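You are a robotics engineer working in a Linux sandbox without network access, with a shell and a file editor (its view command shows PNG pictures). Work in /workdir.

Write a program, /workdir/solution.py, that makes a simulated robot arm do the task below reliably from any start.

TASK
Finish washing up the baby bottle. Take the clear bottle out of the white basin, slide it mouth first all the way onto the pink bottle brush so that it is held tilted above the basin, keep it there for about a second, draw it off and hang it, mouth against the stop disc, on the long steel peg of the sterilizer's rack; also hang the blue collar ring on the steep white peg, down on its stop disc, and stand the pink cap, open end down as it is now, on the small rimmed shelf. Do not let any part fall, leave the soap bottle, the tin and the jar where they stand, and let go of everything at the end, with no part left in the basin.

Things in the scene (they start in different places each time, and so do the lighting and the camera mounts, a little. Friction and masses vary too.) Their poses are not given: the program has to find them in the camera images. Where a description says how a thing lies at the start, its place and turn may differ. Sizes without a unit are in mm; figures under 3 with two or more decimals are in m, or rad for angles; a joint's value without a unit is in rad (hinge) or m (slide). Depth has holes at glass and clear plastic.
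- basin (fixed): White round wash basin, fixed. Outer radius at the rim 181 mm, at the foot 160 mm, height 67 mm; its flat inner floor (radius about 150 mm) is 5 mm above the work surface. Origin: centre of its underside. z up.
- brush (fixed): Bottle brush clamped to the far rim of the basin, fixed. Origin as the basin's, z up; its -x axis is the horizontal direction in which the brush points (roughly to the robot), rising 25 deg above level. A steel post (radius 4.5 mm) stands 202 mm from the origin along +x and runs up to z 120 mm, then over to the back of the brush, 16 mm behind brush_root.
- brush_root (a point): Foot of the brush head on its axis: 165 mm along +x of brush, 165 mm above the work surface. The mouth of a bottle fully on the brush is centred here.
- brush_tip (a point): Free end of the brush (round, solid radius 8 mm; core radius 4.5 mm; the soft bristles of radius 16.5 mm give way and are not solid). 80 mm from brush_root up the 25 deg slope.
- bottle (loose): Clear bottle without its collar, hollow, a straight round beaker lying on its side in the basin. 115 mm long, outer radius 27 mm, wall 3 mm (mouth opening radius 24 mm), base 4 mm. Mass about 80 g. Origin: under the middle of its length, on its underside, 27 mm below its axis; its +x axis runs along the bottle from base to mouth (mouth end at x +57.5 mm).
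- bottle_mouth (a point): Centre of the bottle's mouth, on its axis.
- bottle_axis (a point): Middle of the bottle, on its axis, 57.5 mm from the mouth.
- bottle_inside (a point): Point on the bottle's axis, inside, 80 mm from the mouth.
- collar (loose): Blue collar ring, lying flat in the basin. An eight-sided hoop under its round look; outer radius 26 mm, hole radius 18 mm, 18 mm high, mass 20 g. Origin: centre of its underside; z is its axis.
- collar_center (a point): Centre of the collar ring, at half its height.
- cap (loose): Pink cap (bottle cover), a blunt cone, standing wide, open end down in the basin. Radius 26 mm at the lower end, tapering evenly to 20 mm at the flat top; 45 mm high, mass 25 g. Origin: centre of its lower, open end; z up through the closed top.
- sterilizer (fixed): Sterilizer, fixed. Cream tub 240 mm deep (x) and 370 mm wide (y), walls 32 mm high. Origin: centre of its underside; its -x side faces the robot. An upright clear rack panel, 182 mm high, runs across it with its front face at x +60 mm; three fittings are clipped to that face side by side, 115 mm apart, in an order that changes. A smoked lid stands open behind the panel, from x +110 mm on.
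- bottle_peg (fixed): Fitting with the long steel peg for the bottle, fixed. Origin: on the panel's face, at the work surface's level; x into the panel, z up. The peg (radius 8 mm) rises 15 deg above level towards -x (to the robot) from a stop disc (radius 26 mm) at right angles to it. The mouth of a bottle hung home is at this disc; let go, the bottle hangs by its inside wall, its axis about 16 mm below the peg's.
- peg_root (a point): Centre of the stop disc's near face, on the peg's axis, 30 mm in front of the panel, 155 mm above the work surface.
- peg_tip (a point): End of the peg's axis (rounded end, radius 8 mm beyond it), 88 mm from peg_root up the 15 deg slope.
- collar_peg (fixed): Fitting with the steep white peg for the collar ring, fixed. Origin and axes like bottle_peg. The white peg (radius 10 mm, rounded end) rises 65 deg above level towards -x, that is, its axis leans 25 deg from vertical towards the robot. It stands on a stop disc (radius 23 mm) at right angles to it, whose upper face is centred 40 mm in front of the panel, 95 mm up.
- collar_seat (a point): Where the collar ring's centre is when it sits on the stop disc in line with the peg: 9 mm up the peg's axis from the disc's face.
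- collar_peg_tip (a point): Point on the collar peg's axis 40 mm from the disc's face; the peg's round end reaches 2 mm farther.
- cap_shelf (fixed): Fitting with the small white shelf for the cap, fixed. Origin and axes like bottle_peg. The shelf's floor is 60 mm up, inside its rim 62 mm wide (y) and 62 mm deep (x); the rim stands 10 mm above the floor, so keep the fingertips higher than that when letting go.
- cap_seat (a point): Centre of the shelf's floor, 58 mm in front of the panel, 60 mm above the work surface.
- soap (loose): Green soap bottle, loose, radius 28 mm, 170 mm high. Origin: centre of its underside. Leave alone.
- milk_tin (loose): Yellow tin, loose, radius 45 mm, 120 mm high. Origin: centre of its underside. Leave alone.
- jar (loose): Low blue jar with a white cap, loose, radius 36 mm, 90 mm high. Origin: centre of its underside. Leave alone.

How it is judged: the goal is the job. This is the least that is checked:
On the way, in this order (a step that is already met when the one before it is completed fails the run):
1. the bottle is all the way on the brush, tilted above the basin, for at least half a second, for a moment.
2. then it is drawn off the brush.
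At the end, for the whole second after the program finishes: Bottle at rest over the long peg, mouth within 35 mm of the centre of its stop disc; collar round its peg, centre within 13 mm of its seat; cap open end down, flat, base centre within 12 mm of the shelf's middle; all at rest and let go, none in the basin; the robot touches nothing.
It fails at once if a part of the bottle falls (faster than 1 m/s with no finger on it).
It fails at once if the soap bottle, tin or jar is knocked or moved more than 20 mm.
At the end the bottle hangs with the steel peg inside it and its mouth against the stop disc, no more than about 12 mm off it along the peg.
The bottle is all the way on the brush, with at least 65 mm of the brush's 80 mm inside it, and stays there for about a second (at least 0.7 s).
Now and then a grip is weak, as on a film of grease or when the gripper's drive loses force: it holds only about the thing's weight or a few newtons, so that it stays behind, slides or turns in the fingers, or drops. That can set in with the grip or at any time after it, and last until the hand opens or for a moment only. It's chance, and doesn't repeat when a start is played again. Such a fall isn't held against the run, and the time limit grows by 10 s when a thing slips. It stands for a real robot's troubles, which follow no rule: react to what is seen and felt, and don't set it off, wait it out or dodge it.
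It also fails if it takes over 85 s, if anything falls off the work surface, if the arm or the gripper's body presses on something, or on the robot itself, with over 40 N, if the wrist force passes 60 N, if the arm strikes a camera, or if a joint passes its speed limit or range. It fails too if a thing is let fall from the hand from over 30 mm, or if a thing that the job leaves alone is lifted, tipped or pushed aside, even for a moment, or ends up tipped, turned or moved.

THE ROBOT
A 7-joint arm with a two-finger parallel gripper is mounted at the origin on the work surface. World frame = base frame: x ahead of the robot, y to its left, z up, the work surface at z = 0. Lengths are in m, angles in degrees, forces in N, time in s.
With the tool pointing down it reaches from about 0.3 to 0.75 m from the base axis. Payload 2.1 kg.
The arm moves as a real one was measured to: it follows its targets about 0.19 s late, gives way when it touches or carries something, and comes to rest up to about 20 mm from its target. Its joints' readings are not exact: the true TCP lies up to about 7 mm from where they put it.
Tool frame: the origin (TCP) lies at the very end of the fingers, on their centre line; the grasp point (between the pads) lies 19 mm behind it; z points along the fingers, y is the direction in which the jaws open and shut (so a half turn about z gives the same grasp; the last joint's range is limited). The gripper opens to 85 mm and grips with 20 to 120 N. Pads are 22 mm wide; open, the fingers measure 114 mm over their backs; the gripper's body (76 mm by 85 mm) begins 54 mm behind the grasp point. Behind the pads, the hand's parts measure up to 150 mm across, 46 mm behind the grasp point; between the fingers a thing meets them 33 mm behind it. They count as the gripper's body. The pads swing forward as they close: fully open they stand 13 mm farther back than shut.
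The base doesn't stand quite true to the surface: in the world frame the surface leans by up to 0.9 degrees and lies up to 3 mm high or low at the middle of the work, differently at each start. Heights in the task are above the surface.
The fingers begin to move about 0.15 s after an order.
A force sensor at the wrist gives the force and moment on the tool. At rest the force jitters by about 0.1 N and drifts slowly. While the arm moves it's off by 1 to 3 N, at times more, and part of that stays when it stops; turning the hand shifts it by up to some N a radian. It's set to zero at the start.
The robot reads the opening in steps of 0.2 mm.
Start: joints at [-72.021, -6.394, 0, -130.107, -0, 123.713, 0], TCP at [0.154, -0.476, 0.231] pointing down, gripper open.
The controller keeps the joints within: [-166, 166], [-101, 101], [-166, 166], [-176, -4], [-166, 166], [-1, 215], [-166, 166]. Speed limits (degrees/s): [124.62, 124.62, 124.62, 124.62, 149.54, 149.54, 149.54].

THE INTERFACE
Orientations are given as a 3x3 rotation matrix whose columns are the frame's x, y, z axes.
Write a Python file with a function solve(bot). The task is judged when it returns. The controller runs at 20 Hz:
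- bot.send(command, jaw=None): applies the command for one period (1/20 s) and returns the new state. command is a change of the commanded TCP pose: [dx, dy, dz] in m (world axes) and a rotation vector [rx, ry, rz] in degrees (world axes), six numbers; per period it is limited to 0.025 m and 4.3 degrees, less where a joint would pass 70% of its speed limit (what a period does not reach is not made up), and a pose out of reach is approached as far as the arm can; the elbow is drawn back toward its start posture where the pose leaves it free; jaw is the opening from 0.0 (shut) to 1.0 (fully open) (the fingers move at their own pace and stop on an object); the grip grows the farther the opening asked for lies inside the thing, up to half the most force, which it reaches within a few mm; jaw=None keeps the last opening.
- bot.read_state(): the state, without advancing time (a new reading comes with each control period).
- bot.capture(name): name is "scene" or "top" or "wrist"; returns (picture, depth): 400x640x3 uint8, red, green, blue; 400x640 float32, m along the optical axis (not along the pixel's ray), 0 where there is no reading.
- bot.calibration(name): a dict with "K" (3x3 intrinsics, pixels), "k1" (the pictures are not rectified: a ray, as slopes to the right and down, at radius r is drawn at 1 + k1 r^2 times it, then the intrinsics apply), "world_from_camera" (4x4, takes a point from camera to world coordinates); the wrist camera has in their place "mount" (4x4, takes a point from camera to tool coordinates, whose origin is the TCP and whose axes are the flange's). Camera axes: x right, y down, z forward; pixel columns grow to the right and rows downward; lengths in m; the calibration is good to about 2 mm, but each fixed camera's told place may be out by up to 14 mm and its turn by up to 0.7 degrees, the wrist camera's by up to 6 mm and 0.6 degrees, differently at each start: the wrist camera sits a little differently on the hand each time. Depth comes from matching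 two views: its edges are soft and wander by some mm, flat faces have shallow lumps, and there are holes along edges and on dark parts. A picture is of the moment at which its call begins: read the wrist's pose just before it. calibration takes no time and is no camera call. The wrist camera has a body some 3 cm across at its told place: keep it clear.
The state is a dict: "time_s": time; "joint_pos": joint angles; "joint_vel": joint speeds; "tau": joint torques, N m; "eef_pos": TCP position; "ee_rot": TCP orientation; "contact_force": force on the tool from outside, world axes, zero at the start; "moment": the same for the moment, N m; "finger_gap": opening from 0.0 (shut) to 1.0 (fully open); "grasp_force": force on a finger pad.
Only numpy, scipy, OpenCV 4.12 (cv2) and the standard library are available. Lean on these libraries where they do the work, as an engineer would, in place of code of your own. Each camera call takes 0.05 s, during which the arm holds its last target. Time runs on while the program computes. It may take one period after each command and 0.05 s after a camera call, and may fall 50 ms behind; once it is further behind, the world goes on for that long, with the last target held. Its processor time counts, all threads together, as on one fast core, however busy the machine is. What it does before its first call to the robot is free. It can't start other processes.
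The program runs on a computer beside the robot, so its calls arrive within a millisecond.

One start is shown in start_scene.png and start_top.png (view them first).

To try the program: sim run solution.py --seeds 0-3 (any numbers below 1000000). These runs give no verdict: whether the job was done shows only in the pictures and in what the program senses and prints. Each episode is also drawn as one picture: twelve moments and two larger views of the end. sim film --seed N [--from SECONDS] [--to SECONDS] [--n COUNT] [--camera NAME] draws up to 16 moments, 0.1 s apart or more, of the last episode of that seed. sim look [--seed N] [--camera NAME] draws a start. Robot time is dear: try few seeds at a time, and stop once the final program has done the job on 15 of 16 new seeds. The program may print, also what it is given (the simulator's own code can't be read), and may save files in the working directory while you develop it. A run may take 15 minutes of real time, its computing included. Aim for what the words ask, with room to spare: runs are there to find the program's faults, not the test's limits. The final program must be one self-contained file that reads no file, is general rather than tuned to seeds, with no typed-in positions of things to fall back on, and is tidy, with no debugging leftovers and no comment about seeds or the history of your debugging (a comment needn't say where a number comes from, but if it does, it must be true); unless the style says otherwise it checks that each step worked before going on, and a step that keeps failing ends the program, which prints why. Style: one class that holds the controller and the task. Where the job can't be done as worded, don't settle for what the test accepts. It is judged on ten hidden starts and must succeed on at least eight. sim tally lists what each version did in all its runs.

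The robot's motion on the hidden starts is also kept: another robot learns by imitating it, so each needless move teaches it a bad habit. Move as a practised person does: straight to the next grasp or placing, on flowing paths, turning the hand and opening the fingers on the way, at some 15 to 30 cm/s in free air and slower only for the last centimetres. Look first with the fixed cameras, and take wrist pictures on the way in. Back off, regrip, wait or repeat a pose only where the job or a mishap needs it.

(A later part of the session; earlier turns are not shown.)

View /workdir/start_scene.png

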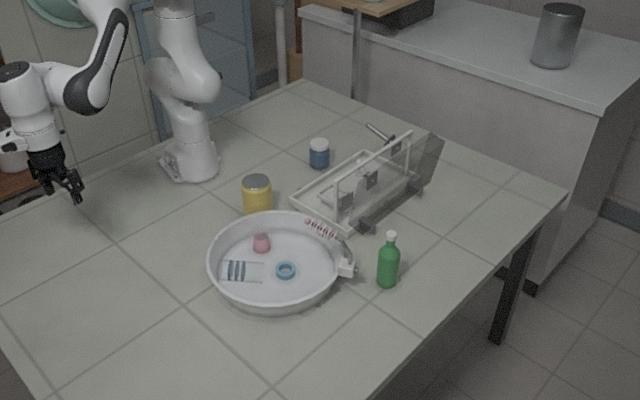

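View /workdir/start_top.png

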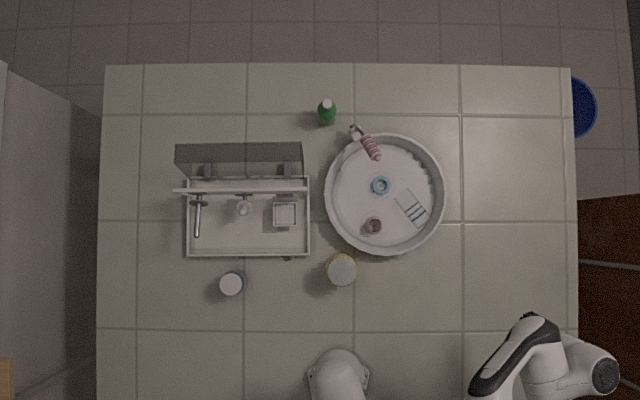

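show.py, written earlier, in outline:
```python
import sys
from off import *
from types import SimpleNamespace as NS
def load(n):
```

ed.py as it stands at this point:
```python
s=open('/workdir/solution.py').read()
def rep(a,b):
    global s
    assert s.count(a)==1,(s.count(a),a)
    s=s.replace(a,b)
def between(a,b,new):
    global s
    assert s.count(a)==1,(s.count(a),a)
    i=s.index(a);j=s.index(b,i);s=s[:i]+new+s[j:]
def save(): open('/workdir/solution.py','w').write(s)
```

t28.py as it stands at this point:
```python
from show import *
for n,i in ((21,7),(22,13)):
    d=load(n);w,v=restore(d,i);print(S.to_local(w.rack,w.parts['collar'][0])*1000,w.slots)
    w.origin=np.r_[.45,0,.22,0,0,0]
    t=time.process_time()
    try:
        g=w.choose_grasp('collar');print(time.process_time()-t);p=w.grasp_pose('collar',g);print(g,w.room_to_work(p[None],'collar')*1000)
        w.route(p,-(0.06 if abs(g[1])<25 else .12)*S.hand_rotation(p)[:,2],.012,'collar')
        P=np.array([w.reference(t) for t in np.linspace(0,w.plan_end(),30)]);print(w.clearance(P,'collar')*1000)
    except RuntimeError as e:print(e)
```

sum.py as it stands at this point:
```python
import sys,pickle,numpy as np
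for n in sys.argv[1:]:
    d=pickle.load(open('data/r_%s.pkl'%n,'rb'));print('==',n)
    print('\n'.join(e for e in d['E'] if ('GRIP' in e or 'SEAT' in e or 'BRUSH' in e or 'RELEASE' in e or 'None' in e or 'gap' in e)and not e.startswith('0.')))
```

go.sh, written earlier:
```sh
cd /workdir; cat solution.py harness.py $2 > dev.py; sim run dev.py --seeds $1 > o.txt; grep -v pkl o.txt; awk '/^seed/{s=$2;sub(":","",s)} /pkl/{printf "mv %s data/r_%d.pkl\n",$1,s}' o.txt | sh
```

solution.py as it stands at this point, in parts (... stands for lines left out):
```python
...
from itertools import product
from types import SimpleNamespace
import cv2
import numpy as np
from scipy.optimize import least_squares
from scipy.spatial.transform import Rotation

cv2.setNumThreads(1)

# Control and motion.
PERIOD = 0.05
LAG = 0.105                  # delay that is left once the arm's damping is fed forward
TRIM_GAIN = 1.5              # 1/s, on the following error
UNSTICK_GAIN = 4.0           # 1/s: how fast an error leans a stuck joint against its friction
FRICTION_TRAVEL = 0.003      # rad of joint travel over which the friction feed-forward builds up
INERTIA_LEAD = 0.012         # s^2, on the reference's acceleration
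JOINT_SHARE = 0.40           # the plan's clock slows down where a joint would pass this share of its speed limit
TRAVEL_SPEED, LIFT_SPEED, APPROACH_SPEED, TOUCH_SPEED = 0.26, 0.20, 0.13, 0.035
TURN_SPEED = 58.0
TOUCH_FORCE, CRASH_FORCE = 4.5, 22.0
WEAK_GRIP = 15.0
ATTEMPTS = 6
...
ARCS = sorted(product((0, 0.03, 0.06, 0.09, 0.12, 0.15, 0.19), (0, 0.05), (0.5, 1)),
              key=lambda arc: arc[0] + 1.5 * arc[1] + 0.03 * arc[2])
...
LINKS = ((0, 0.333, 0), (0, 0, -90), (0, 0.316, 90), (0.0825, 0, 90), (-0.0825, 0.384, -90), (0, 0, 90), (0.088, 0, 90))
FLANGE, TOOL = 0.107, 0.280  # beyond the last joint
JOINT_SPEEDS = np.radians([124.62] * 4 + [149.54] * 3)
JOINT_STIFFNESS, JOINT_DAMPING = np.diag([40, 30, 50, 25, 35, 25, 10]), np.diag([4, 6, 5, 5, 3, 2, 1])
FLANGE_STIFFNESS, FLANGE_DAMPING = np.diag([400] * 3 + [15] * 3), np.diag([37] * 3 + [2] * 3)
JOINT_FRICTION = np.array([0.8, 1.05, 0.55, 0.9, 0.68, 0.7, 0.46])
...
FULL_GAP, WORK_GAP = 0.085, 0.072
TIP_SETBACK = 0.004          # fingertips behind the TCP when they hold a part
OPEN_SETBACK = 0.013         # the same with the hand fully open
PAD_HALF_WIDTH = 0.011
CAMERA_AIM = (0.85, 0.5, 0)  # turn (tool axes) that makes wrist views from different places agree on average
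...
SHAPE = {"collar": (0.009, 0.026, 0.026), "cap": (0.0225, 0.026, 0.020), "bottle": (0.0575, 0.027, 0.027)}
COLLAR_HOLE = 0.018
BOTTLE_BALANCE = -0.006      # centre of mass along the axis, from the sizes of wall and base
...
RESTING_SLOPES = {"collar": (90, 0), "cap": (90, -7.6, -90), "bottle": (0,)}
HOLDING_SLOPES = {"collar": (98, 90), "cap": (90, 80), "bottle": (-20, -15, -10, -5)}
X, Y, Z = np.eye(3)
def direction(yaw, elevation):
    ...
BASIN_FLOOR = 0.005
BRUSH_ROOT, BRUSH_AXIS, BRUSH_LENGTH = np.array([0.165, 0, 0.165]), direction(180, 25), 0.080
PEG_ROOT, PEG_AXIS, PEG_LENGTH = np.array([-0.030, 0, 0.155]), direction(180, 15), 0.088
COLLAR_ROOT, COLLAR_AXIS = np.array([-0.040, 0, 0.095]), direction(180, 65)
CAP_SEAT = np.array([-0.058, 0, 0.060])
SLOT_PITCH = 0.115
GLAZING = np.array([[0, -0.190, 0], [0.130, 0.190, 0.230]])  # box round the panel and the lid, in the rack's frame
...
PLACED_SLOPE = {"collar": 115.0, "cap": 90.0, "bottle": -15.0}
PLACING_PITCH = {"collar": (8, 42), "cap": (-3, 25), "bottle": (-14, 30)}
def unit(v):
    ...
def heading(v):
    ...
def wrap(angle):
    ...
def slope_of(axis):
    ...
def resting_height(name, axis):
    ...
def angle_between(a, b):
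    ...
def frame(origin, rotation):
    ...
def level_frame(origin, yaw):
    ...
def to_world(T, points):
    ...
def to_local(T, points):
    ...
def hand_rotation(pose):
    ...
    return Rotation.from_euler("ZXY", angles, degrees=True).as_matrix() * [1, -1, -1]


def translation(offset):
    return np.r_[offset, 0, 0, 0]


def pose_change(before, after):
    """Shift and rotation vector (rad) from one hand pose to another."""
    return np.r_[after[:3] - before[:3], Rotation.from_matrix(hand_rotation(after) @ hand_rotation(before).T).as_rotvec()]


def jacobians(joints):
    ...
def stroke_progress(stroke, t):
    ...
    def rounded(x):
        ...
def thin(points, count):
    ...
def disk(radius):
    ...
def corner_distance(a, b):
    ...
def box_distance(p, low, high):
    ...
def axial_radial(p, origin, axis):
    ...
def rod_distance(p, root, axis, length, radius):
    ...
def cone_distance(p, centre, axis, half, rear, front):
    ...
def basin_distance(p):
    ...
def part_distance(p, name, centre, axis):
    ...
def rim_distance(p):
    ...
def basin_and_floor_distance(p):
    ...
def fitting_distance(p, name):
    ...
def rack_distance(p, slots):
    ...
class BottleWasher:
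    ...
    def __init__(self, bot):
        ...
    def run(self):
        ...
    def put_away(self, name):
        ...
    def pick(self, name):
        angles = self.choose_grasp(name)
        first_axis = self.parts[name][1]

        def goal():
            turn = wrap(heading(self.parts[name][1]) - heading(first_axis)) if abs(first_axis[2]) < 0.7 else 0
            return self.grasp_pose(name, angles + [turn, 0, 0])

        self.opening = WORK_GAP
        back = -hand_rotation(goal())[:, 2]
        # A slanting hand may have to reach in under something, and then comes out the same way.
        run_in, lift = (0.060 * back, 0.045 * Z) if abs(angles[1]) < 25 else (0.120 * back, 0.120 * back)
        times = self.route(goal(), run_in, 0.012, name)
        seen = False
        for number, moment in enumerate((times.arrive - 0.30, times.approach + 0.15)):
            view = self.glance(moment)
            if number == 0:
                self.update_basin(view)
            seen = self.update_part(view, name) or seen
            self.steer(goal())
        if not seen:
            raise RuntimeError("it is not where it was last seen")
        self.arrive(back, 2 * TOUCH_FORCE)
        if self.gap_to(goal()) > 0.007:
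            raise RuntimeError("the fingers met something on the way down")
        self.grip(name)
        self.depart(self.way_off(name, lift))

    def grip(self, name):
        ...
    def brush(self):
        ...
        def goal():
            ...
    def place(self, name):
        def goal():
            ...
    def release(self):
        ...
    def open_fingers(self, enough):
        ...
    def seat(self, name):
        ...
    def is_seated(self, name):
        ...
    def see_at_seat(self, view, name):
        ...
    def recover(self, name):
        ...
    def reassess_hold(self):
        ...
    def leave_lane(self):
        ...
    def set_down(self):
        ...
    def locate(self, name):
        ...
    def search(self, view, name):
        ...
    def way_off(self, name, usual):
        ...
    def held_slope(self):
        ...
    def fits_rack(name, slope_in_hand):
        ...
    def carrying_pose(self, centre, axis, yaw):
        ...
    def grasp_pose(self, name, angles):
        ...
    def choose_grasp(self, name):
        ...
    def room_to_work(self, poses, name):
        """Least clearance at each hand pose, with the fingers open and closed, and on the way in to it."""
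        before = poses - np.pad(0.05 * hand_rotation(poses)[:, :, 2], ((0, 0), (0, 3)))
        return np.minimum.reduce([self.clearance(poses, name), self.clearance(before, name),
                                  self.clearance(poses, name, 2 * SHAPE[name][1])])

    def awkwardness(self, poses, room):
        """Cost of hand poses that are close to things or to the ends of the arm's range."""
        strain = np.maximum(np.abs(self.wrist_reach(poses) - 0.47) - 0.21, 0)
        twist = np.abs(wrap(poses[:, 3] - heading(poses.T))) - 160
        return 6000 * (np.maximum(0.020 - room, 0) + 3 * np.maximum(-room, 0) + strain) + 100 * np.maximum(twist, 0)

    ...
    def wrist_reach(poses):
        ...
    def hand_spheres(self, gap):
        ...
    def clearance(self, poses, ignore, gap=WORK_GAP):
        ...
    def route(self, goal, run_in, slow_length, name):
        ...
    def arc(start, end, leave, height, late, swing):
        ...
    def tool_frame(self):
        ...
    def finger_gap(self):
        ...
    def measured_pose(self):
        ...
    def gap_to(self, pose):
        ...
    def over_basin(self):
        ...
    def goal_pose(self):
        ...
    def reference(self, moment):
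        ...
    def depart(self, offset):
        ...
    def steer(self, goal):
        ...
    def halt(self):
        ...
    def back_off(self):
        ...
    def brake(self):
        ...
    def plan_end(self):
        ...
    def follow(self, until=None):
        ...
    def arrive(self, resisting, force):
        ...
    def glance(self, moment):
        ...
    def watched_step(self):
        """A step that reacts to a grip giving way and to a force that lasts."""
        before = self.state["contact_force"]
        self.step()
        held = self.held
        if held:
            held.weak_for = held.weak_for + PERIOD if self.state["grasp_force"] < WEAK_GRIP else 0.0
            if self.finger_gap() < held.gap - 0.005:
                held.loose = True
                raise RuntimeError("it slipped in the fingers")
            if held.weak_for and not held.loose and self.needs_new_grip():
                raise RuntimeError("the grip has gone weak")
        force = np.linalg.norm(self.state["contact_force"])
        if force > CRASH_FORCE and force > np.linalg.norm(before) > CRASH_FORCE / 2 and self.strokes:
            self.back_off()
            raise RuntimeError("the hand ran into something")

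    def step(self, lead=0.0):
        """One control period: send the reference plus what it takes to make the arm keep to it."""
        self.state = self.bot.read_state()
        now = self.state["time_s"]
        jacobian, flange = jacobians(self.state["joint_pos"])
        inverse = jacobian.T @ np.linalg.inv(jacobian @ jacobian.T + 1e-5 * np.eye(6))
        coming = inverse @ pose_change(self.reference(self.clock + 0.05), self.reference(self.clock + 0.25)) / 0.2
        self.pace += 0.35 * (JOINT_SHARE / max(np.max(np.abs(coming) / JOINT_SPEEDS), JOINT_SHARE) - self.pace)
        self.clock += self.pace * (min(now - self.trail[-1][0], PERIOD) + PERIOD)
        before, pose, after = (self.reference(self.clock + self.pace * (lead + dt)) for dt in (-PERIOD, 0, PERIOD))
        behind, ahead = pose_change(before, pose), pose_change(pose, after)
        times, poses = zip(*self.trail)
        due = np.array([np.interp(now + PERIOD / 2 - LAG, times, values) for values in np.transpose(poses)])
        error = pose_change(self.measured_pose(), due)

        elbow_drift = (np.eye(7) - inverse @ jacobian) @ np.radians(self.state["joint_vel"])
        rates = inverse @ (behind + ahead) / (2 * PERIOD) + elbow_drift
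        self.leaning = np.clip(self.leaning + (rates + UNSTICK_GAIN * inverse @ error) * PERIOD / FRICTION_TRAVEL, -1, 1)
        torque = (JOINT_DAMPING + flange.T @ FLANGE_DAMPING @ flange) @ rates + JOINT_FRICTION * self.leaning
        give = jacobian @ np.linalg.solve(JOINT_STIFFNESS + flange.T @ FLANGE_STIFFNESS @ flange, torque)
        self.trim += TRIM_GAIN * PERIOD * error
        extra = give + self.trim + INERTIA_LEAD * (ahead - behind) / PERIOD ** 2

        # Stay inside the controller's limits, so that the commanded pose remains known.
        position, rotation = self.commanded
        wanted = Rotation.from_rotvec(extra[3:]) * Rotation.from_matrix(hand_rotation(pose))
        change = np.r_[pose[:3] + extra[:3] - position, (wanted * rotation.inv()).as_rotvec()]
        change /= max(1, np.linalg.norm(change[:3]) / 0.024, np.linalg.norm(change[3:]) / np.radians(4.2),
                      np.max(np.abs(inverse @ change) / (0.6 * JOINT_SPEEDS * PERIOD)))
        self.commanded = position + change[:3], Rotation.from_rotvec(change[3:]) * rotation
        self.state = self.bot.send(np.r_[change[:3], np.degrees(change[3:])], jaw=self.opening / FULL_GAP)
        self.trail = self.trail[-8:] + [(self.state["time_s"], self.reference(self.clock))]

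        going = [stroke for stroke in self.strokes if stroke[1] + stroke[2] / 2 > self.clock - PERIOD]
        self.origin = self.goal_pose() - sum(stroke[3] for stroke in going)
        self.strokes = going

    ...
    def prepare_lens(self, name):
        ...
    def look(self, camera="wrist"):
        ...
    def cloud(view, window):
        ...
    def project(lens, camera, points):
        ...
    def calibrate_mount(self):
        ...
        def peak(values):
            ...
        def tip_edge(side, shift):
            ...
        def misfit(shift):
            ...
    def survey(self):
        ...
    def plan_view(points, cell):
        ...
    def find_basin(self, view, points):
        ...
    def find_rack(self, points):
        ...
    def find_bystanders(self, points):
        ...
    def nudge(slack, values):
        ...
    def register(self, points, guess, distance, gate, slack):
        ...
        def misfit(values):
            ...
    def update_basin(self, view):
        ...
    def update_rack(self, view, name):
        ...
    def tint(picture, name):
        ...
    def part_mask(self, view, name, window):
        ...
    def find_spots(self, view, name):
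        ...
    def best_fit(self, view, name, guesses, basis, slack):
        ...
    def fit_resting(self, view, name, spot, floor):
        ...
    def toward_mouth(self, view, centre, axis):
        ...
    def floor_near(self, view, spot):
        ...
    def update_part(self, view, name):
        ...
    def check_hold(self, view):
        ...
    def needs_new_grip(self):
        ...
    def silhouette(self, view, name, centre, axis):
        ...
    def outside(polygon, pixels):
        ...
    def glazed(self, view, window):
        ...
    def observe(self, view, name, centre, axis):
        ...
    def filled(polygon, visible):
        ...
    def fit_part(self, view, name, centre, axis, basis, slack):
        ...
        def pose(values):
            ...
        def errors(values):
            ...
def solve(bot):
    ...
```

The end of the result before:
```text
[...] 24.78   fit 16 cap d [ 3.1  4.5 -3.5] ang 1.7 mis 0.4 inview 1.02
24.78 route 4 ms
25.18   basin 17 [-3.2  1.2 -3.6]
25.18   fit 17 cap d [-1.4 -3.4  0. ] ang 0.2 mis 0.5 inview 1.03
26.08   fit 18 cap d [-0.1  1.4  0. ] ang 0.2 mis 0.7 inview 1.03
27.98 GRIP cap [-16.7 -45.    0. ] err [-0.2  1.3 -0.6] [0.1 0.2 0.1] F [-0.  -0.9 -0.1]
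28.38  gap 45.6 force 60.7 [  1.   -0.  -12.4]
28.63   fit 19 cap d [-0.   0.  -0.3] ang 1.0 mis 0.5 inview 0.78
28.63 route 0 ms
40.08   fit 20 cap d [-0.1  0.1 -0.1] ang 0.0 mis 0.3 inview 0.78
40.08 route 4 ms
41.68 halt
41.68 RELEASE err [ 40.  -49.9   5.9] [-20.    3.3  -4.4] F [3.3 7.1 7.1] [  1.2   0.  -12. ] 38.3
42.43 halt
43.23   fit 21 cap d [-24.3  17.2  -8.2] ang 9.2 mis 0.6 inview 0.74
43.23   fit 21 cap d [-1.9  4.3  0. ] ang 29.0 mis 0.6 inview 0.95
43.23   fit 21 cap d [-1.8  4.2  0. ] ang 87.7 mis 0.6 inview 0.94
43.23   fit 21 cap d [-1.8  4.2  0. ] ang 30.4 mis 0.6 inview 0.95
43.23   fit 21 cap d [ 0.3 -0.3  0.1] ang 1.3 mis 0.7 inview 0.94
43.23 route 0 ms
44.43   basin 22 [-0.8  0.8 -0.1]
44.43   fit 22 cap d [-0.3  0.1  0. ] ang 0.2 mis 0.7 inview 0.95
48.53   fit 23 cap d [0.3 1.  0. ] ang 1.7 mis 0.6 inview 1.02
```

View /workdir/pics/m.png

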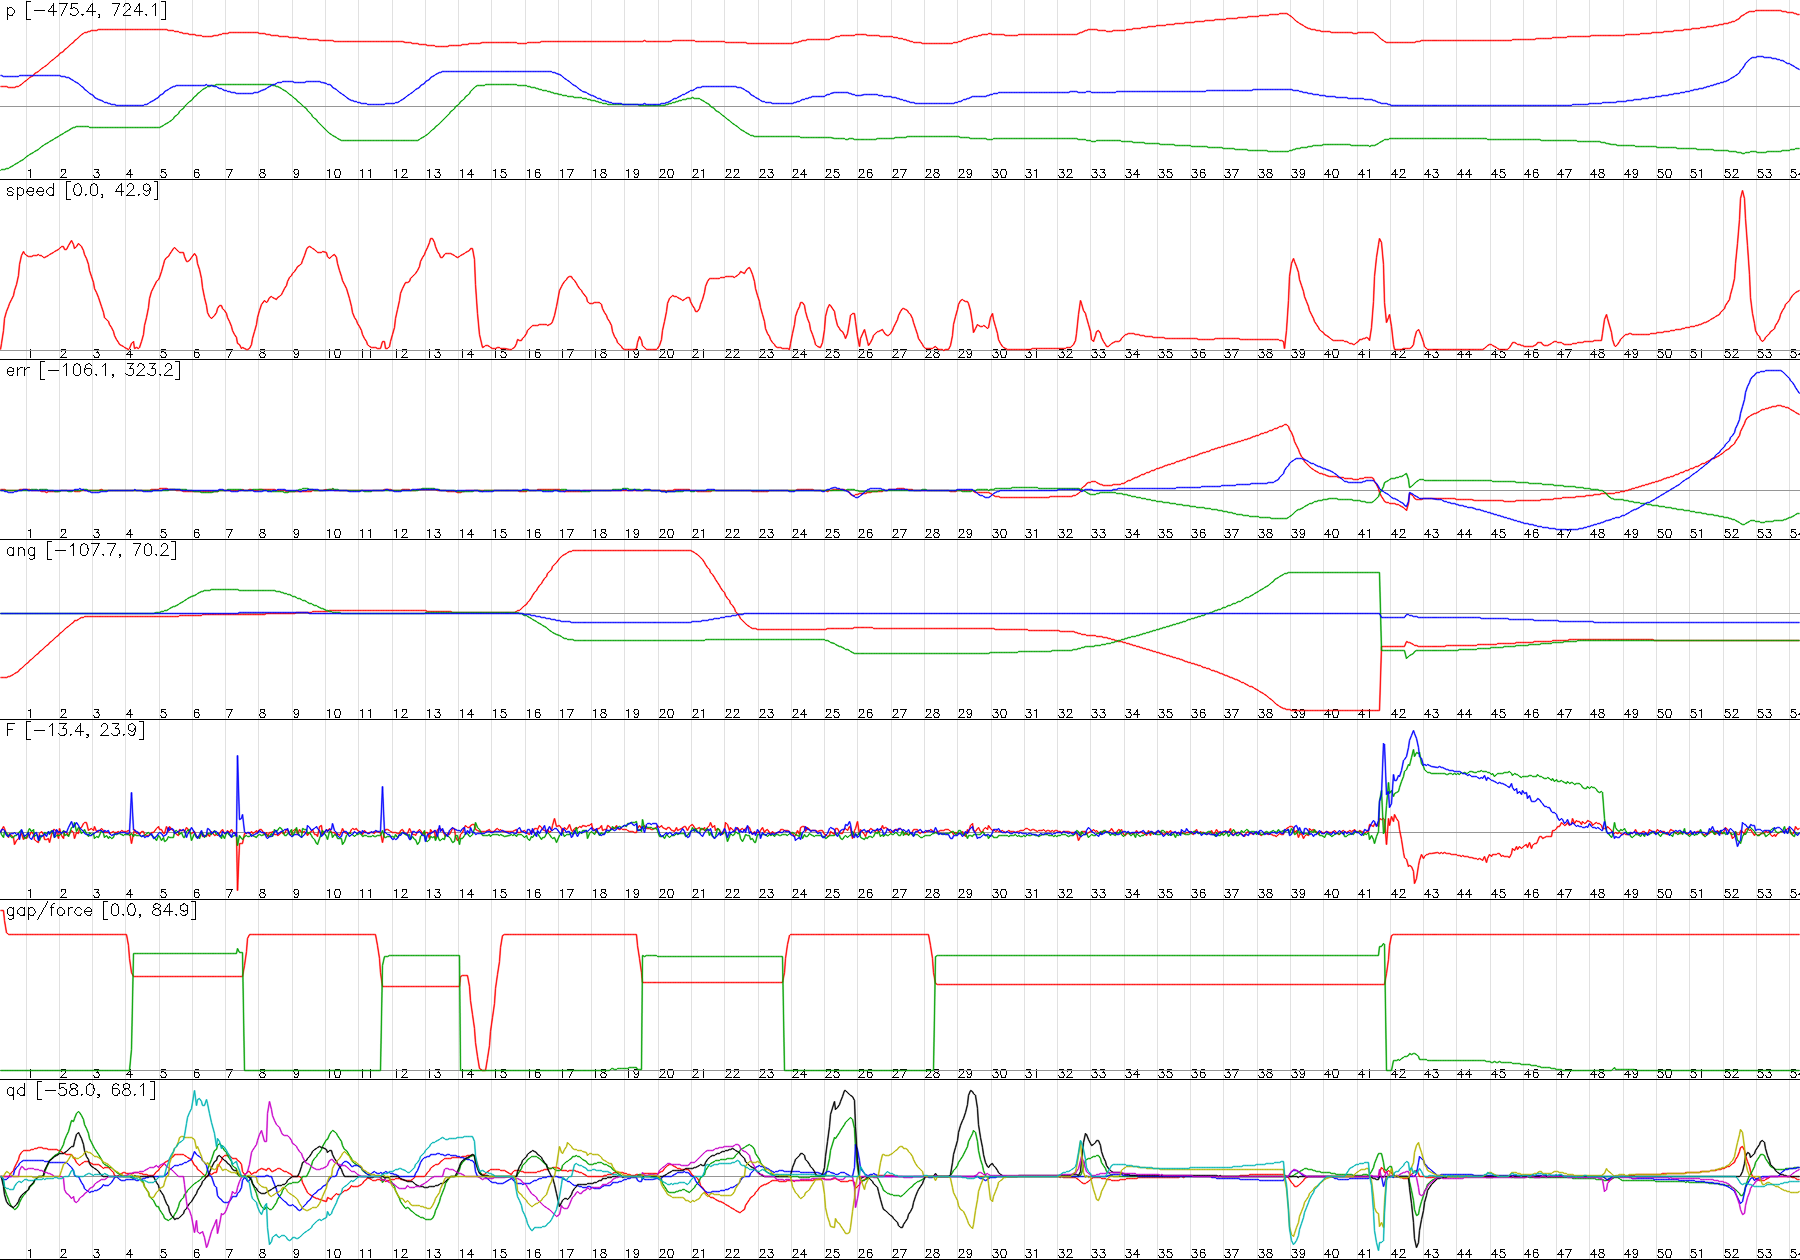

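```bash
cd /workdir; export OMP_NUM_THREADS=1 OPENBLAS_NUM_THREADS=1; python3 - <<'E'
from show import *
for n in (2,3,4,5,6,7,8,9,10,11,12,13,14,15,16,22,23):
    d=pickle.load(open('data/r_%d.pkl'%n,'rb'));T=np.array([l[2] for l in d['L']]);q=np.array([l[1]['joint_pos'] for l in d['L']])
    print(n,np.abs(T).max(0)*[1000,1000,1000,57,57,57],q.min(0),q.max(0))
E
python3 - <<'E'
from ed import *
rep("""        strain = np.maximum(np.abs(self.wrist_reach(poses) - 0.47) - 0.21, 0)
""","""        folded = np.maximum(0.26 - self.wrist_reach(poses), 0)
        stretched = np.maximum(self.wrist_reach(drawn_back(poses, 0.07)) - 0.65, 0)
""")
rep("""        return 6000 * (np.maximum(0.020 - room, 0) + 3 * np.maximum(-room, 0) + strain) + 100 * np.maximum(twist, 0)
""","""        cramped = np.maximum(0.020 - room, 0) + 3 * np.maximum(-room, 0)
        return 6000 * (cramped + folded + 3 * stretched) + 100 * np.maximum(twist, 0)
""")
rep("""        before = poses - np.pad(0.05 * hand_rotation(poses)[:, :, 2], ((0, 0), (0, 3)))
        return np.minimum.reduce([self.clearance(poses, name), self.clearance(before, name),
""","""        return np.minimum.reduce([self.clearance(poses, name), self.clearance(drawn_back(poses, 0.05), name),
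""")
rep("""def pose_change(""",'''def drawn_back(poses, distance):
    """Hand poses moved back along the fingers."""
    return poses - np.pad(distance * hand_rotation(poses)[:, :, 2], ((0, 0), (0, 3)))


def pose_change(''')
rep("""        # A slanting hand may have to reach in under something, and then comes out the same way.
        run_in, lift = (0.060 * back, 0.045 * Z) if abs(angles[1]) < 25 else (0.120 * back, 0.120 * back)
""","""        # A hand that reaches in under something has a longer way in, and comes out the same way.
        above = goal() + translation(0.060 * back) + np.outer([0.03, 0.06, 0.09], translation(Z))
        covered = abs(angles[1]) > 25 and self.clearance(above, name).min() < 0.005
        run_in, lift = (0.120 * back, 0.120 * back) if covered else (0.060 * back, 0.045 * Z)
""")
rep("""        self.trim += TRIM_GAIN * PERIOD * error
""","""        self.trim = np.clip(self.trim + TRIM_GAIN * PERIOD * error, -TRIM_LIMIT, TRIM_LIMIT)
""")
rep("""UNSTICK_GAIN =""","""TRIM_LIMIT = np.repeat([0.030, 0.12], 3)  # m and rad
UNSTICK_GAIN =""")
save()
E
python3 off.py | cut -d' ' -f5- > off2.txt; diff off_after.txt off2.txt; python3 simtask.py "[{}]"
```

```text
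2 [3.9 3.3 6.8 0.5 0.6 0.7] [ -72.   -20.2  -19.6 -158.6  -77.2  115.7  -41.4] [ 24.8  26.   26.2 -97.    9.2 169.5 109.8]
3 [5.  3.  7.4 0.8 0.7 0.6] [ -72.   -18.1  -19.6 -150.1  -23.2  116.6  -87.5] [  30.6   27.1   25.1 -100.8   57.7  167.8   41.5]
4 [3.2 2.9 7.6 0.5 0.5 0.5] [ -72.   -31.1  -21.4 -165.   -24.8  115.1  -33.7] [ 40.9  26.4  24.9 -96.9  15.9 192.9  48.3]
5 [3.5 3.3 6.6 0.5 0.4 0.7] [ -72.   -23.9  -24.  -148.7  -42.6  117.4  -36.9] [  34.4   25.4   24.8 -101.1    9.1  181.4   61.1]
6 [4.2 4.1 5.5 0.7 0.7 0.7] [ -72.   -28.5  -46.8 -155.8  -22.7  116.  -114.3] [ 25.7  23.1  28.6 -97.7  49.  166.5  36.1]
7 [2.8 3.4 7.1 0.5 0.6 0.7] [ -72.   -16.9  -13.5 -151.9  -17.6  118.2  -31.5] [  20.2   25.    25.  -103.1    4.6  184.8   39.8]
8 [2.9 3.4 6.6 0.5 0.5 0.7] [ -72.   -27.6  -25.2 -153.   -33.9  117.1  -33.4] [  26.3   24.5   31.5 -103.5   17.7  185.    64. ]
9 [3.3 3.1 6.3 0.4 0.4 0.8] [ -72.   -20.8  -18.4 -150.2  -62.5  117.7  -28.3] [ 34.1  31.   22.5 -98.7   6.2 171.5  71.4]
10 [2.7 3.3 7.4 0.5 0.7 0.5] [ -72.   -14.8  -13.6 -144.9  -29.2  114.6  -23.2] [ 35.8  27.3  25.8 -91.8   5.7 181.   48.4]
11 [4.1 3.7 6.9 0.6 0.5 0.5] [ -72.   -28.1  -13.7 -163.2 -108.   115.8  -11.5] [ 33.8  30.8  22.4 -98.2   8.4 178.9  88.1]
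12 [3.4 3.4 7.6 1.  0.7 0.7] [ -72.   -28.1  -18.6 -156.2  -54.3  114.6  -45.8] [ 20.6  23.2  28.6 -97.2  31.4 181.4 104.8]
13 [2.7 3.6 6.8 0.7 0.7 0.6] [ -72.   -22.6  -42.6 -149.3  -18.6  112.1 -106.7] [ 36.1  30.1  22.  -86.9  53.2 162.1  43.8]
14 [3.5 3.3 7.1 0.5 0.4 0.7] [ -72.   -16.4  -17.4 -154.8  -30.2  117.2  -34.3] [ 28.1  37.2  25.  -91.3   6.7 179.2  50.5]
15 [3.4 3.3 7.  0.8 0.6 0.6] [ -72.   -14.3  -20.2 -149.7  -24.2  116.  -106.1] [  31.4   30.1   23.9 -100.4   53.9  159.9   43.5]
16 [3.1 3.8 6.9 0.9 0.6 0.6] [ -72.   -26.4  -37.7 -150.2  -31.2  114.7  -94. ] [ 32.7  36.2  29.7 -91.9  59.2 160.7  57.2]
22 [3.2 4.8 6.5 0.6 0.3 0.5] [ -72.   -16.7   -0.2 -149.1   -5.3  119.1   -0.6] [   8.4   33.    18.8 -110.5    6.7  157.5   54.7]
23 [4.2 3.3 6.8 0.8 0.5 0.6] [ -72.   -23.9  -18.6 -158.5  -77.8  105.6  -21.9] [ 32.8  31.9  28.7 -81.6  15.3 173.2  75.4]
{} [1.2, 2.52, 0.82, -0.58, 2.45, 6.44, 28.83, 15.07, 0.25]
```

```bash
cd /workdir; export OMP_NUM_THREADS=1 OPENBLAS_NUM_THREADS=1; python3 - <<'E'
from ed import *
rep("np.repeat([0.030, 0.12], 3)","np.repeat([0.020, 0.06], 3)")
rep("""            raise RuntimeError("the hand ran into something")
""","""            raise RuntimeError("the hand ran into something")
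        if min(self.gap_to(pose) for _, pose in self.trail) > 0.045:
            self.halt()
            raise RuntimeError("the arm cannot follow its path")
""")
rep('''"""A step that reacts to a grip giving way and to a force that lasts."""''','''"""A step that reacts to a grip giving way, to a force that lasts and to the arm straying."""''')
save()
E
python3 simtask.py "[{}]"; python3 t28.py; sh go.sh 24 x4.py; python3 sum.py 24 | grep -v None
```

```text
{} [1.2, 2.52, 0.82, -0.58, 2.45, 6.44, 28.83, 15.07, 0.25]
[ -33.7 -114.5   16.2] {'cap': 0, 'collar': 0.115, 'bottle': -0.115}
0.015319136000000011
[18.1 45.   0. ] [0.9]
[88.2 87.6 85.6 83.2 81.7 81.3 81.2 80.1 71.  60.9 50.  39.4 30.9 29.1 34.8 34.2 24.7 17.2 11.5  7.6  6.4  8.1  7.9  6.4  6.9  8.4  7.   3.5  1.5  0.9]
[-134.3 -151.8   20.9] {'cap': 0.115, 'collar': 0, 'bottle': -0.115}
it lies where the hand has no room to grip it
seed 24: ran (60.04 s, 0.69 s of it while the program computed)
  peaks (forces smoothed over 0.04 s; joint_speed as a share of its limit): {'wrist_N': 8.54, 'joint_speed': 0.69}
  printed:
    12.2 s, cap: it slipped in the fingers
    18.7 s, cap: it slipped in the fingers
    23.2 s, cap: it has to be turned over first
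    30.9 s, cap: it has to be turned over first
    55.6 s, bottle: it slipped in the fingers
    56.6 s, bottle: it lies where the hand has no room to grip it
    56.9 s, bottle: it lies where the hand has no room to grip it
    57.2 s, bottle: it lies where the hand has no room to grip it
    57.5 s, bottle: it lies where the hand has no room to grip it
    57.8 s, bottle: it lies where the hand has no room to grip it
    Stopped: the bottle is not put away after 6 attempts (it lies where the hand has no room to grip it).
seed 24 drawn, picture: /workdir/pics/film_57_24.png
1 run
== 24
3.88 GRIP collar [-3.9  0.   0. ] err [0.  0.3 0.2] [ 0.2  0.1 -0.1] F [ 0.3 -0.4 -0.2]
4.28  gap 49.7 force 62.0 [-2.8 -0.  -5.7]
7.38 RELEASE err [-1.   1.2  1.5] [ 0.  -0.1  0.3] F [-9.5 -1.9 13.4] [ 0.1  0.  -7.3] 90.4
8.07 SEAT collar True [-5.9  2.2 -2.7] out 0.0 ang 0.3
11.32 GRIP cap [2.7 0.  0. ] err [ 0.2 -1.7  0.3] [ 0.2 -0.1 -0.1] F [ 0.1 -1.2 -0.4]
11.72  gap 44.1 force 60.5 [-1.8 -0.  -7.8]
15.63 GRIP cap [22.3  2.1  0. ] err [ 0.5 -0.5 -0.1] [ 0.1 -0.1 -0. ] F [ 0.6 -1.  -0.1]
16.08  gap 43.9 force 60.5 [-1.3 -0.  -7.6]
18.18 SEAT INJECT drop cap [457.1 -14.8 261.7]
22.79 GRIP cap [-61.4 -30.    0. ] err [ 0.  -1.1  0.5] [-0.2  0.2 -0.1] F [-0.2  0.  -0.3]
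23.19  gap 47.0 force 60.6 [  0.1   0.  -11.1]
26.24 RELEASE err [ 151.8 -289.9    5.7] [-46.   -1.1  -0. ] F [-0.7 -0.  -0.2] [-2.1  0.  -9.6] -141.4
30.54 GRIP cap [-105.7   45.     0. ] err [ 0.9 -0.5  1.3] [-0.1  0.4  0.3] F [ 0.2  0.9 -0.3]
30.94  gap 45.2 force 60.6 [ -1.4   0.  -12.4]
34.44 RELEASE err [-11.7  56.1   7.2] [  0.1 -90.7   0.3] F [ 0.1 -0.1 -0.3] [ -0.1   0.  -10.6] 142.0
38.44 GRIP cap [-42.9  -0.5   0.5] err [0.1 0.2 0.6] [0.2 0.1 0. ] F [-0.4 -0.3 -0.2]
38.89  gap 43.9 force 60.5 [-2.4  0.  -7.4]
43.49 RELEASE err [1.1 0.3 1.8] [-0.2  0.2 -0.2] F [-2.2 -2.2  8.8] [-0.9 -0.  -8.6] 91.6
44.19 SEAT cap True [ 3.  -0.1 -2. ] out -2.0 ang 2.1
48.29 GRIP bottle [ 4.2 20.   0. ] err [ 0.1  0.6 -2.9] [ 0.2 -0.1  0.1] F [ 0.  -0.5 -0.6]
48.64  gap 52.9 force 62.8 [  4.9   0.  -16.7]
52.79   BRUSH tip [-4.5 -0.5  0. ] 0.15 [-0.7 -0.5 -0.4] [-0.  -0.3  0. ] F [ 0.4 -0.8 -0.8]
55.09 SEAT INJECT drop bottle [496.4  -6.6 220.1]
58.09 SEAT after-end spread of bottle pose [0.1 0.2 0.2 0.1 0.1 0.4]
```

View /workdir/pics/film_57_24.png

```bash
cd /workdir; python3 - <<'E'
import pickle,numpy as np
d=pickle.load(open('data/r_24.pkl','rb'))
print([(round(s['time_s'],2),round(float(s['grasp_force']),1),round(s['finger_gap']*85,1),round(s['eef_pos'][2]*1000)) for _,s,_ in d['L'] if 11.5<s['time_s']<12.8])
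print('\n'.join(e for e in d['E'] if 11<float(e.split()[0])<16 and 'None' not in e))
E
```

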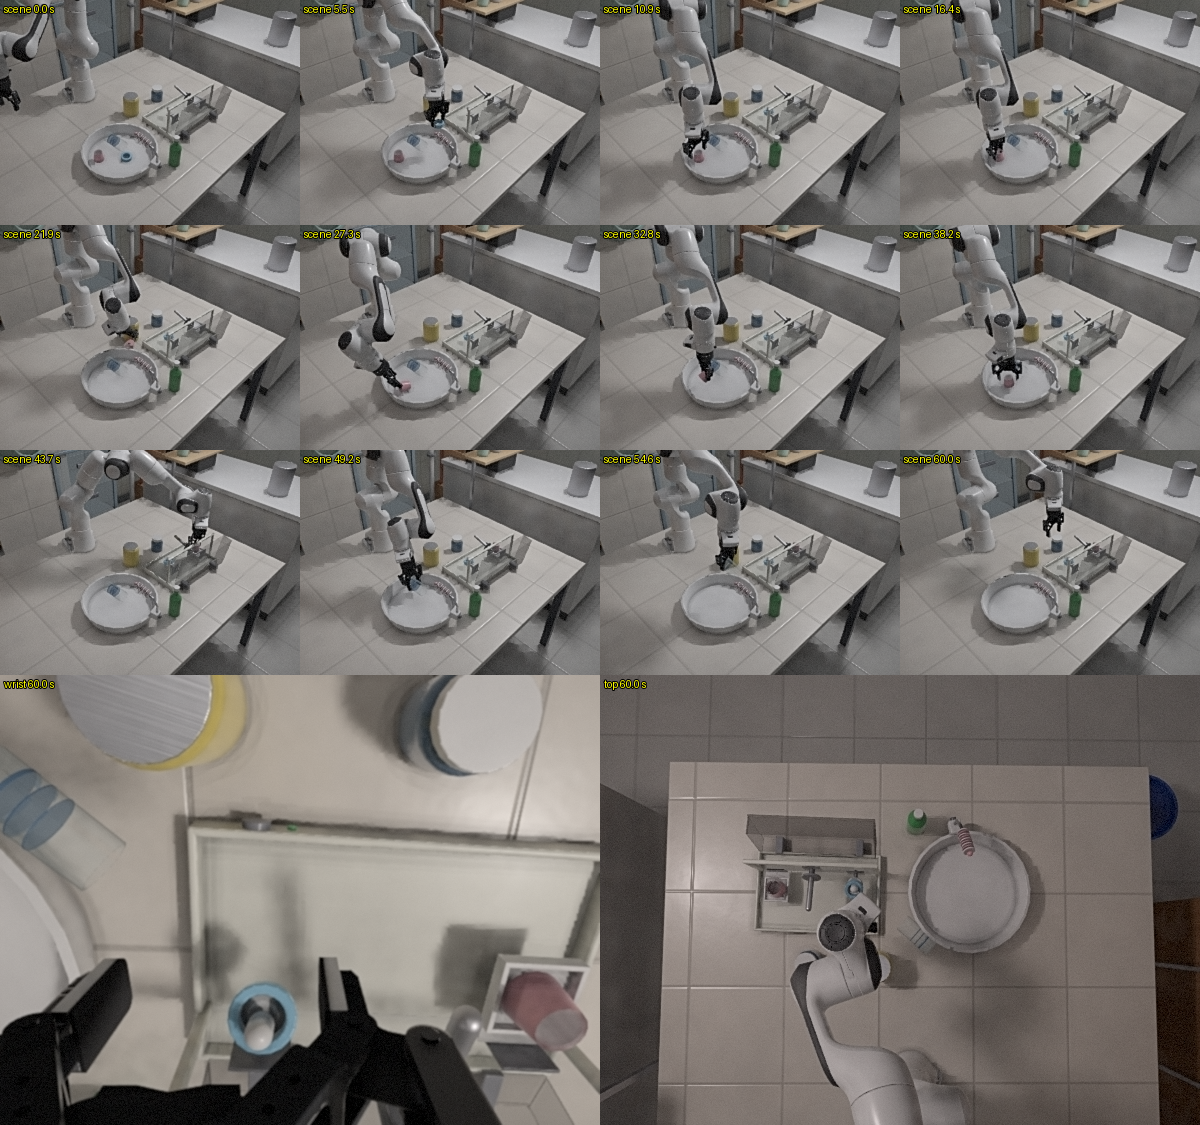

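```text
[(11.53, 0.0, 66.3, 18), (11.57, 0.0, 59.2, 17), (11.62, 0.0, 51.7, 17), (11.68, 54.8, 44.6, 18), (11.72, 60.5, 44.1, 19), (11.78, 60.5, 44.1, 20), (11.82, 60.5, 44.1, 19), (11.88, 60.1, 43.2, 20), (11.93, 40.1, 43.2, 23), (11.97, 8.9, 43.8, 27), (12.03, 1.3, 43.6, 31), (12.07, 2.7, 42.7, 35), (12.12, 4.6, 41.5, 39), (12.18, 5.6, 40.2, 43), (12.22, 5.6, 38.7, 49), (12.28, 0.0, 31.4, 56), (12.32, 0.0, 23.4, 62), (12.38, 0.0, 15.4, 68), (12.43, 0.0, 7.3, 72), (12.47, 0.0, 0.6, 74), (12.63, 0.0, 0.0, 74), (12.68, 0.0, 0.0, 74), (12.73, 0.0, 0.0, 74), (12.78, 0.0, 5.9, 74)]
11.32 GRIP cap [2.7 0.  0. ] err [ 0.2 -1.7  0.3] [ 0.2 -0.1 -0.1] F [ 0.1 -1.2 -0.4]
11.72  gap 44.1 force 60.5 [-1.8 -0.  -7.8]
11.72 route 20 ms
12.47   fit 10 cap d [  5.7   0.4 -44.6] ang 2.0 mis 0.4 inview 0.74
12.47   fit 10 cap d [  5.7   0.4 -44.5] ang 36.9 mis 0.3 inview 0.74
12.47   fit 10 cap d [  5.6   0.4 -43.9] ang 33.5 mis 0.3 inview 0.73
13.78   fit 11 cap d [ 0.4 -0.6 -0.4] ang 2.1 mis 0.3 inview 1.02
13.78 route 4 ms
14.23   basin 12 [-0.5 -0.2 -1.6]
14.23   fit 12 cap d [-0.  -0.1  0. ] ang 0.0 mis 0.5 inview 1.02
14.88   fit 13 cap d [ 0.1 -0.2  0. ] ang 0.0 mis 0.5 inview 1.02
15.63 GRIP cap [22.3  2.1  0. ] err [ 0.5 -0.5 -0.1] [ 0.1 -0.1 -0. ] F [ 0.6 -1.  -0.1]
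```

```bash
cd /workdir; export OMP_NUM_THREADS=1 OPENBLAS_NUM_THREADS=1; python3 - <<'E'
import pickle,numpy as np
for n in (13,14,15,16):
    d=pickle.load(open('data/r_%d.pkl'%n,'rb'));t0=[float(e.split()[0]) for e in d['E'] if 'BRUSH' in e][0]
    t=np.array([l[1]['time_s'] for l in d['L']]);p=np.array([l[1]['eef_pos'] for l in d['L']]);e=np.linalg.norm(p-p[np.argmin(abs(t-t0))],axis=1)
    print(n,[round(np.ptp(t[(e<r)&(abs(t-t0)<2)]),2) for r in (.003,.008,.015)])
E
awk 'length>120{print FILENAME": "FNR": "length}' solution.py; python3 -m pyflakes solution.py 2>&1 | head; python3 - <<'E'
import re,collections
s=open('/workdir/solution.py').read();c=collections.Counter(re.findall(r'[A-Za-z_]\w+',s))
names=set(re.findall(r'def (\w+)',s))|set(re.findall(r'\b[A-Z_]{3,}\b',s))|set(re.findall(r'self\.(\w+)',s))
print([n for n in names if c[n]<2])
E
sed -n '/def pick/,/def grip/p;/def set_down/,/def search/p;/def grasp_pose/,/def wrist_reach/p' solution.py
```

```text
13 [np.float64(1.0), np.float64(1.3), np.float64(1.45)]
14 [np.float64(1.05), np.float64(1.3), np.float64(1.45)]
15 [np.float64(1.1), np.float64(1.35), np.float64(1.5)]
16 [np.float64(1.1), np.float64(1.3), np.float64(1.45)]
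solution.py: 147: 122
solution.py: 856: 121
solution.py: 1006: 122
solution.py: 1200: 121
['INTER_LINEAR', 'RETR_EXTERNAL', 'MORPH_ELLIPSE', 'BORDER_CONSTANT', 'MORPH_OPEN', '__init__', 'CHAIN_APPROX_NONE', 'MORPH_GRADIENT']
    def pick(self, name):
        angles = self.choose_grasp(name)
        first_axis = self.parts[name][1]

        def goal():
            turn = wrap(heading(self.parts[name][1]) - heading(first_axis)) if abs(first_axis[2]) < 0.7 else 0
            return self.grasp_pose(name, angles + [turn, 0, 0])

        self.opening = WORK_GAP
        back = -hand_rotation(goal())[:, 2]
        # A hand that reaches in under something has a longer way in, and comes out the same way.
        above = goal() + translation(0.060 * back) + np.outer([0.03, 0.06, 0.09], translation(Z))
        covered = abs(angles[1]) > 25 and self.clearance(above, name).min() < 0.005
        run_in, lift = (0.120 * back, 0.120 * back) if covered else (0.060 * back, 0.045 * Z)
        times = self.route(goal(), run_in, 0.012, name)
        seen = False
        for number, moment in enumerate((times.arrive - 0.30, times.approach + 0.15)):
            view = self.glance(moment)
            if number == 0:
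                self.update_basin(view)
            seen = self.update_part(view, name) or seen
            self.steer(goal())
        if not seen:
            raise RuntimeError("it is not where it was last seen")
        self.arrive(back, 2 * TOUCH_FORCE)
        if self.gap_to(goal()) > 0.007:
            raise RuntimeError("the fingers met something on the way down")
        self.grip(name)
        self.depart(self.way_off(name, lift))

    def grip(self, name):
    def set_down(self):
        """Put the held part in the basin with room for a new grip, as near to its usual way up as the hand can."""
        name, here = self.held.name, self.goal_pose()
        if here[2] > 0.09 or abs(here[4]) > 25 or not self.over_basin():
            self.leave_lane()
        slopes = [slope for rest in RESTING_SLOPES[name] for slope in (rest, 180 - rest)]
        pitches = wrap(np.array(slopes) - self.held_slope())
        pitch = np.clip(pitches[np.argmax(np.abs(pitches) <= max(65, np.abs(pitches).min()))], -45, 45)
        floor = self.basin[2, 3] + BASIN_FLOOR
        below = here[:3] + hand_rotation(here) @ self.held.centre
        spots = [below] + [to_world(self.basin, np.array([x, y, 0]))
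                           for x, y in product(np.linspace(-0.075, 0.075, 5), repeat=2)]
        bearing = heading(self.basin[:3, 3])
        poses = []
        for spot, yaw in product(spots, np.r_[here[3], bearing + np.arange(-90, 91, 45)]):
            if np.linalg.norm(spot[:2] - self.basin[:2, 3]) < 0.12:
                axis = direction(yaw, self.held_slope() + pitch)
                poses.append(self.carrying_pose(np.r_[spot[:2], floor + resting_height(name, axis)], axis, yaw))
        poses = np.array(poses)
        way = 300 * np.linalg.norm(poses[:, :2] - here[:2], axis=1) + 0.5 * np.abs(poses[:, 3] - here[3])
        regrips = poses.copy()
        regrips[:, 4] = np.clip(wrap(self.held_slope() + pitch - HOLDING_SLOPES[name][0]), -45, 45)
        cost = sum(self.awkwardness(each, self.room_to_work(each, name)) for each in (poses, regrips))
        goal = poses[np.argmin(cost + way)]
        self.route(goal, np.clip(here[2] - goal[2], 0.02, 0.05) * Z, 0.015, name)
        self.arrive(Z, TOUCH_FORCE)
        if self.gap_to(goal) > 0.022:
            raise RuntimeError("it met something on the way down")
        self.release()

    def locate(self, name):
        """Find a part that is not in the hand: where it was left, anywhere in sight, or else from higher up."""
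        self.follow()
        view = self.look()
        centre, axis = self.parts[name]
        found = self.fit_part(view, name, centre, axis, np.eye(3), [0.01, 0.01, 0.005, 5, 5, 10])
        if found and found.misfit < 1.2 and found.in_view > 0.5 and np.linalg.norm(found.centre - centre) < 0.015:
            self.parts[name] = found.centre, found.axis
            return
        self.parts[name] = -Z, Z  # out of the way while its place is unknown
        if self.search(view, name):
            return
        places = [self.state["eef_pos"], self.basin[:3, 3], to_world(self.rack, -0.15 * X)]
        for _ in range(5):
            if not places:
                break
            place = places.pop(0)
            bearing = heading(place)
            lookout = np.r_[np.clip(np.hypot(*place[:2]), 0.36, 0.65) * direction(bearing, 0) + 0.26 * Z, bearing, 0, 0]
            self.route(lookout, -0.002 * Z, 0.001, name)
            self.follow()
            view = self.look()
            if self.search(view, name):
                return
            hints = self.find_spots(view, name)[:1] + self.find_spots(self.look("top"), name)[:1]
            places = [spot for spot in hints if np.linalg.norm(spot[:2] - lookout[:2]) > 0.06][:1] + places
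        raise RuntimeError("it is nowhere to be seen")

    def search(self, view, name):
    def grasp_pose(self, name, angles):
        centre, axis = self.parts[name]
        if name == "bottle":
            centre, beyond = centre + BOTTLE_BALANCE * axis, 0.012
        else:
            beyond = {"collar": 0.0035, "cap": 0.005}[name] if abs(axis[2]) > 0.7 else 0.008
        pose = np.r_[centre, angles]
        across, _, along = hand_rotation(pose).T
        over_floor = resting_height(name, axis) - PAD_HALF_WIDTH * abs(across[2]) - 0.003
        return pose + translation((min(beyond, over_floor / -along[2]) + TIP_SETBACK) * along)

    def choose_grasp(self, name):
        """Hand angles that leave it room, suit the way on, and need little turning."""
        centre, axis = self.parts[name]
        bearing = heading(centre)
        stances = []
        if abs(axis[2]) > 0.7:
            for yaw in bearing + np.arange(-120, 121, 10):
                ahead, left = axis @ direction(yaw, 0), axis @ direction(yaw + 90, 0)
                slope = np.degrees(np.arccos(ahead)) * np.sign(axis[2])
                stances.append((yaw, -np.degrees(np.arctan(left / axis[2])), slope))
        else:
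            for flip, roll in product((0, 180), (0, -10, 10)):
                stances.append((bearing + wrap(heading(axis) + flip - bearing), roll,
                                180 - slope_of(axis) if flip else slope_of(axis)))
        options = []
        for yaw, roll, slope in stances:
            pitches = [pitch for pitch in wrap(slope - np.array(HOLDING_SLOPES[name])) if abs(pitch) <= 45]
            for pitch in pitches + [-45, -30, 30, 45]:
                # A hold that does not suit the rack means setting the part down and taking it again.
                detour = 0 if self.fits_rack(name, slope - pitch) else 400
                options.append((yaw, pitch, roll, 3 * abs(wrap(slope - pitch - HOLDING_SLOPES[name][0])) + detour))
        yaw, _, roll, misheld = np.transpose(options)
        poses = np.array([self.grasp_pose(name, option[:3]) for option in options])
        room = self.room_to_work(poses, name)
        now, onward = self.goal_pose()[3], heading((self.basin if name == "bottle" else self.rack)[:3, 0])
        turning = 2 * np.abs(roll) + 0.5 * np.abs(yaw - now) + 0.8 * np.abs(yaw - onward)
        best = np.argmin(self.awkwardness(poses, room) + misheld + turning + 1000 * (room < -0.005))
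        if room[best] < -0.005:
            raise RuntimeError("it lies where the hand has no room to grip it")
        return poses[best, 3:]

    def room_to_work(self, poses, name):
        """Least clearance at each hand pose, with the fingers open and closed, and on the way in to it."""
        return np.minimum.reduce([self.clearance(poses, name), self.clearance(drawn_back(poses, 0.05), name),
                                  self.clearance(poses, name, 2 * SHAPE[name][1])])

    def awkwardness(self, poses, room):
        """Cost of hand poses that are close to things or to the ends of the arm's range."""
        folded = np.maximum(0.26 - self.wrist_reach(poses), 0)
        stretched = np.maximum(self.wrist_reach(drawn_back(poses, 0.07)) - 0.65, 0)
        twist = np.abs(wrap(poses[:, 3] - heading(poses.T))) - 160
        cramped = np.maximum(0.020 - room, 0) + 3 * np.maximum(-room, 0)
        return 6000 * (cramped + folded + 3 * stretched) + 100 * np.maximum(twist, 0)

    @staticmethod
    def wrist_reach(poses):
```

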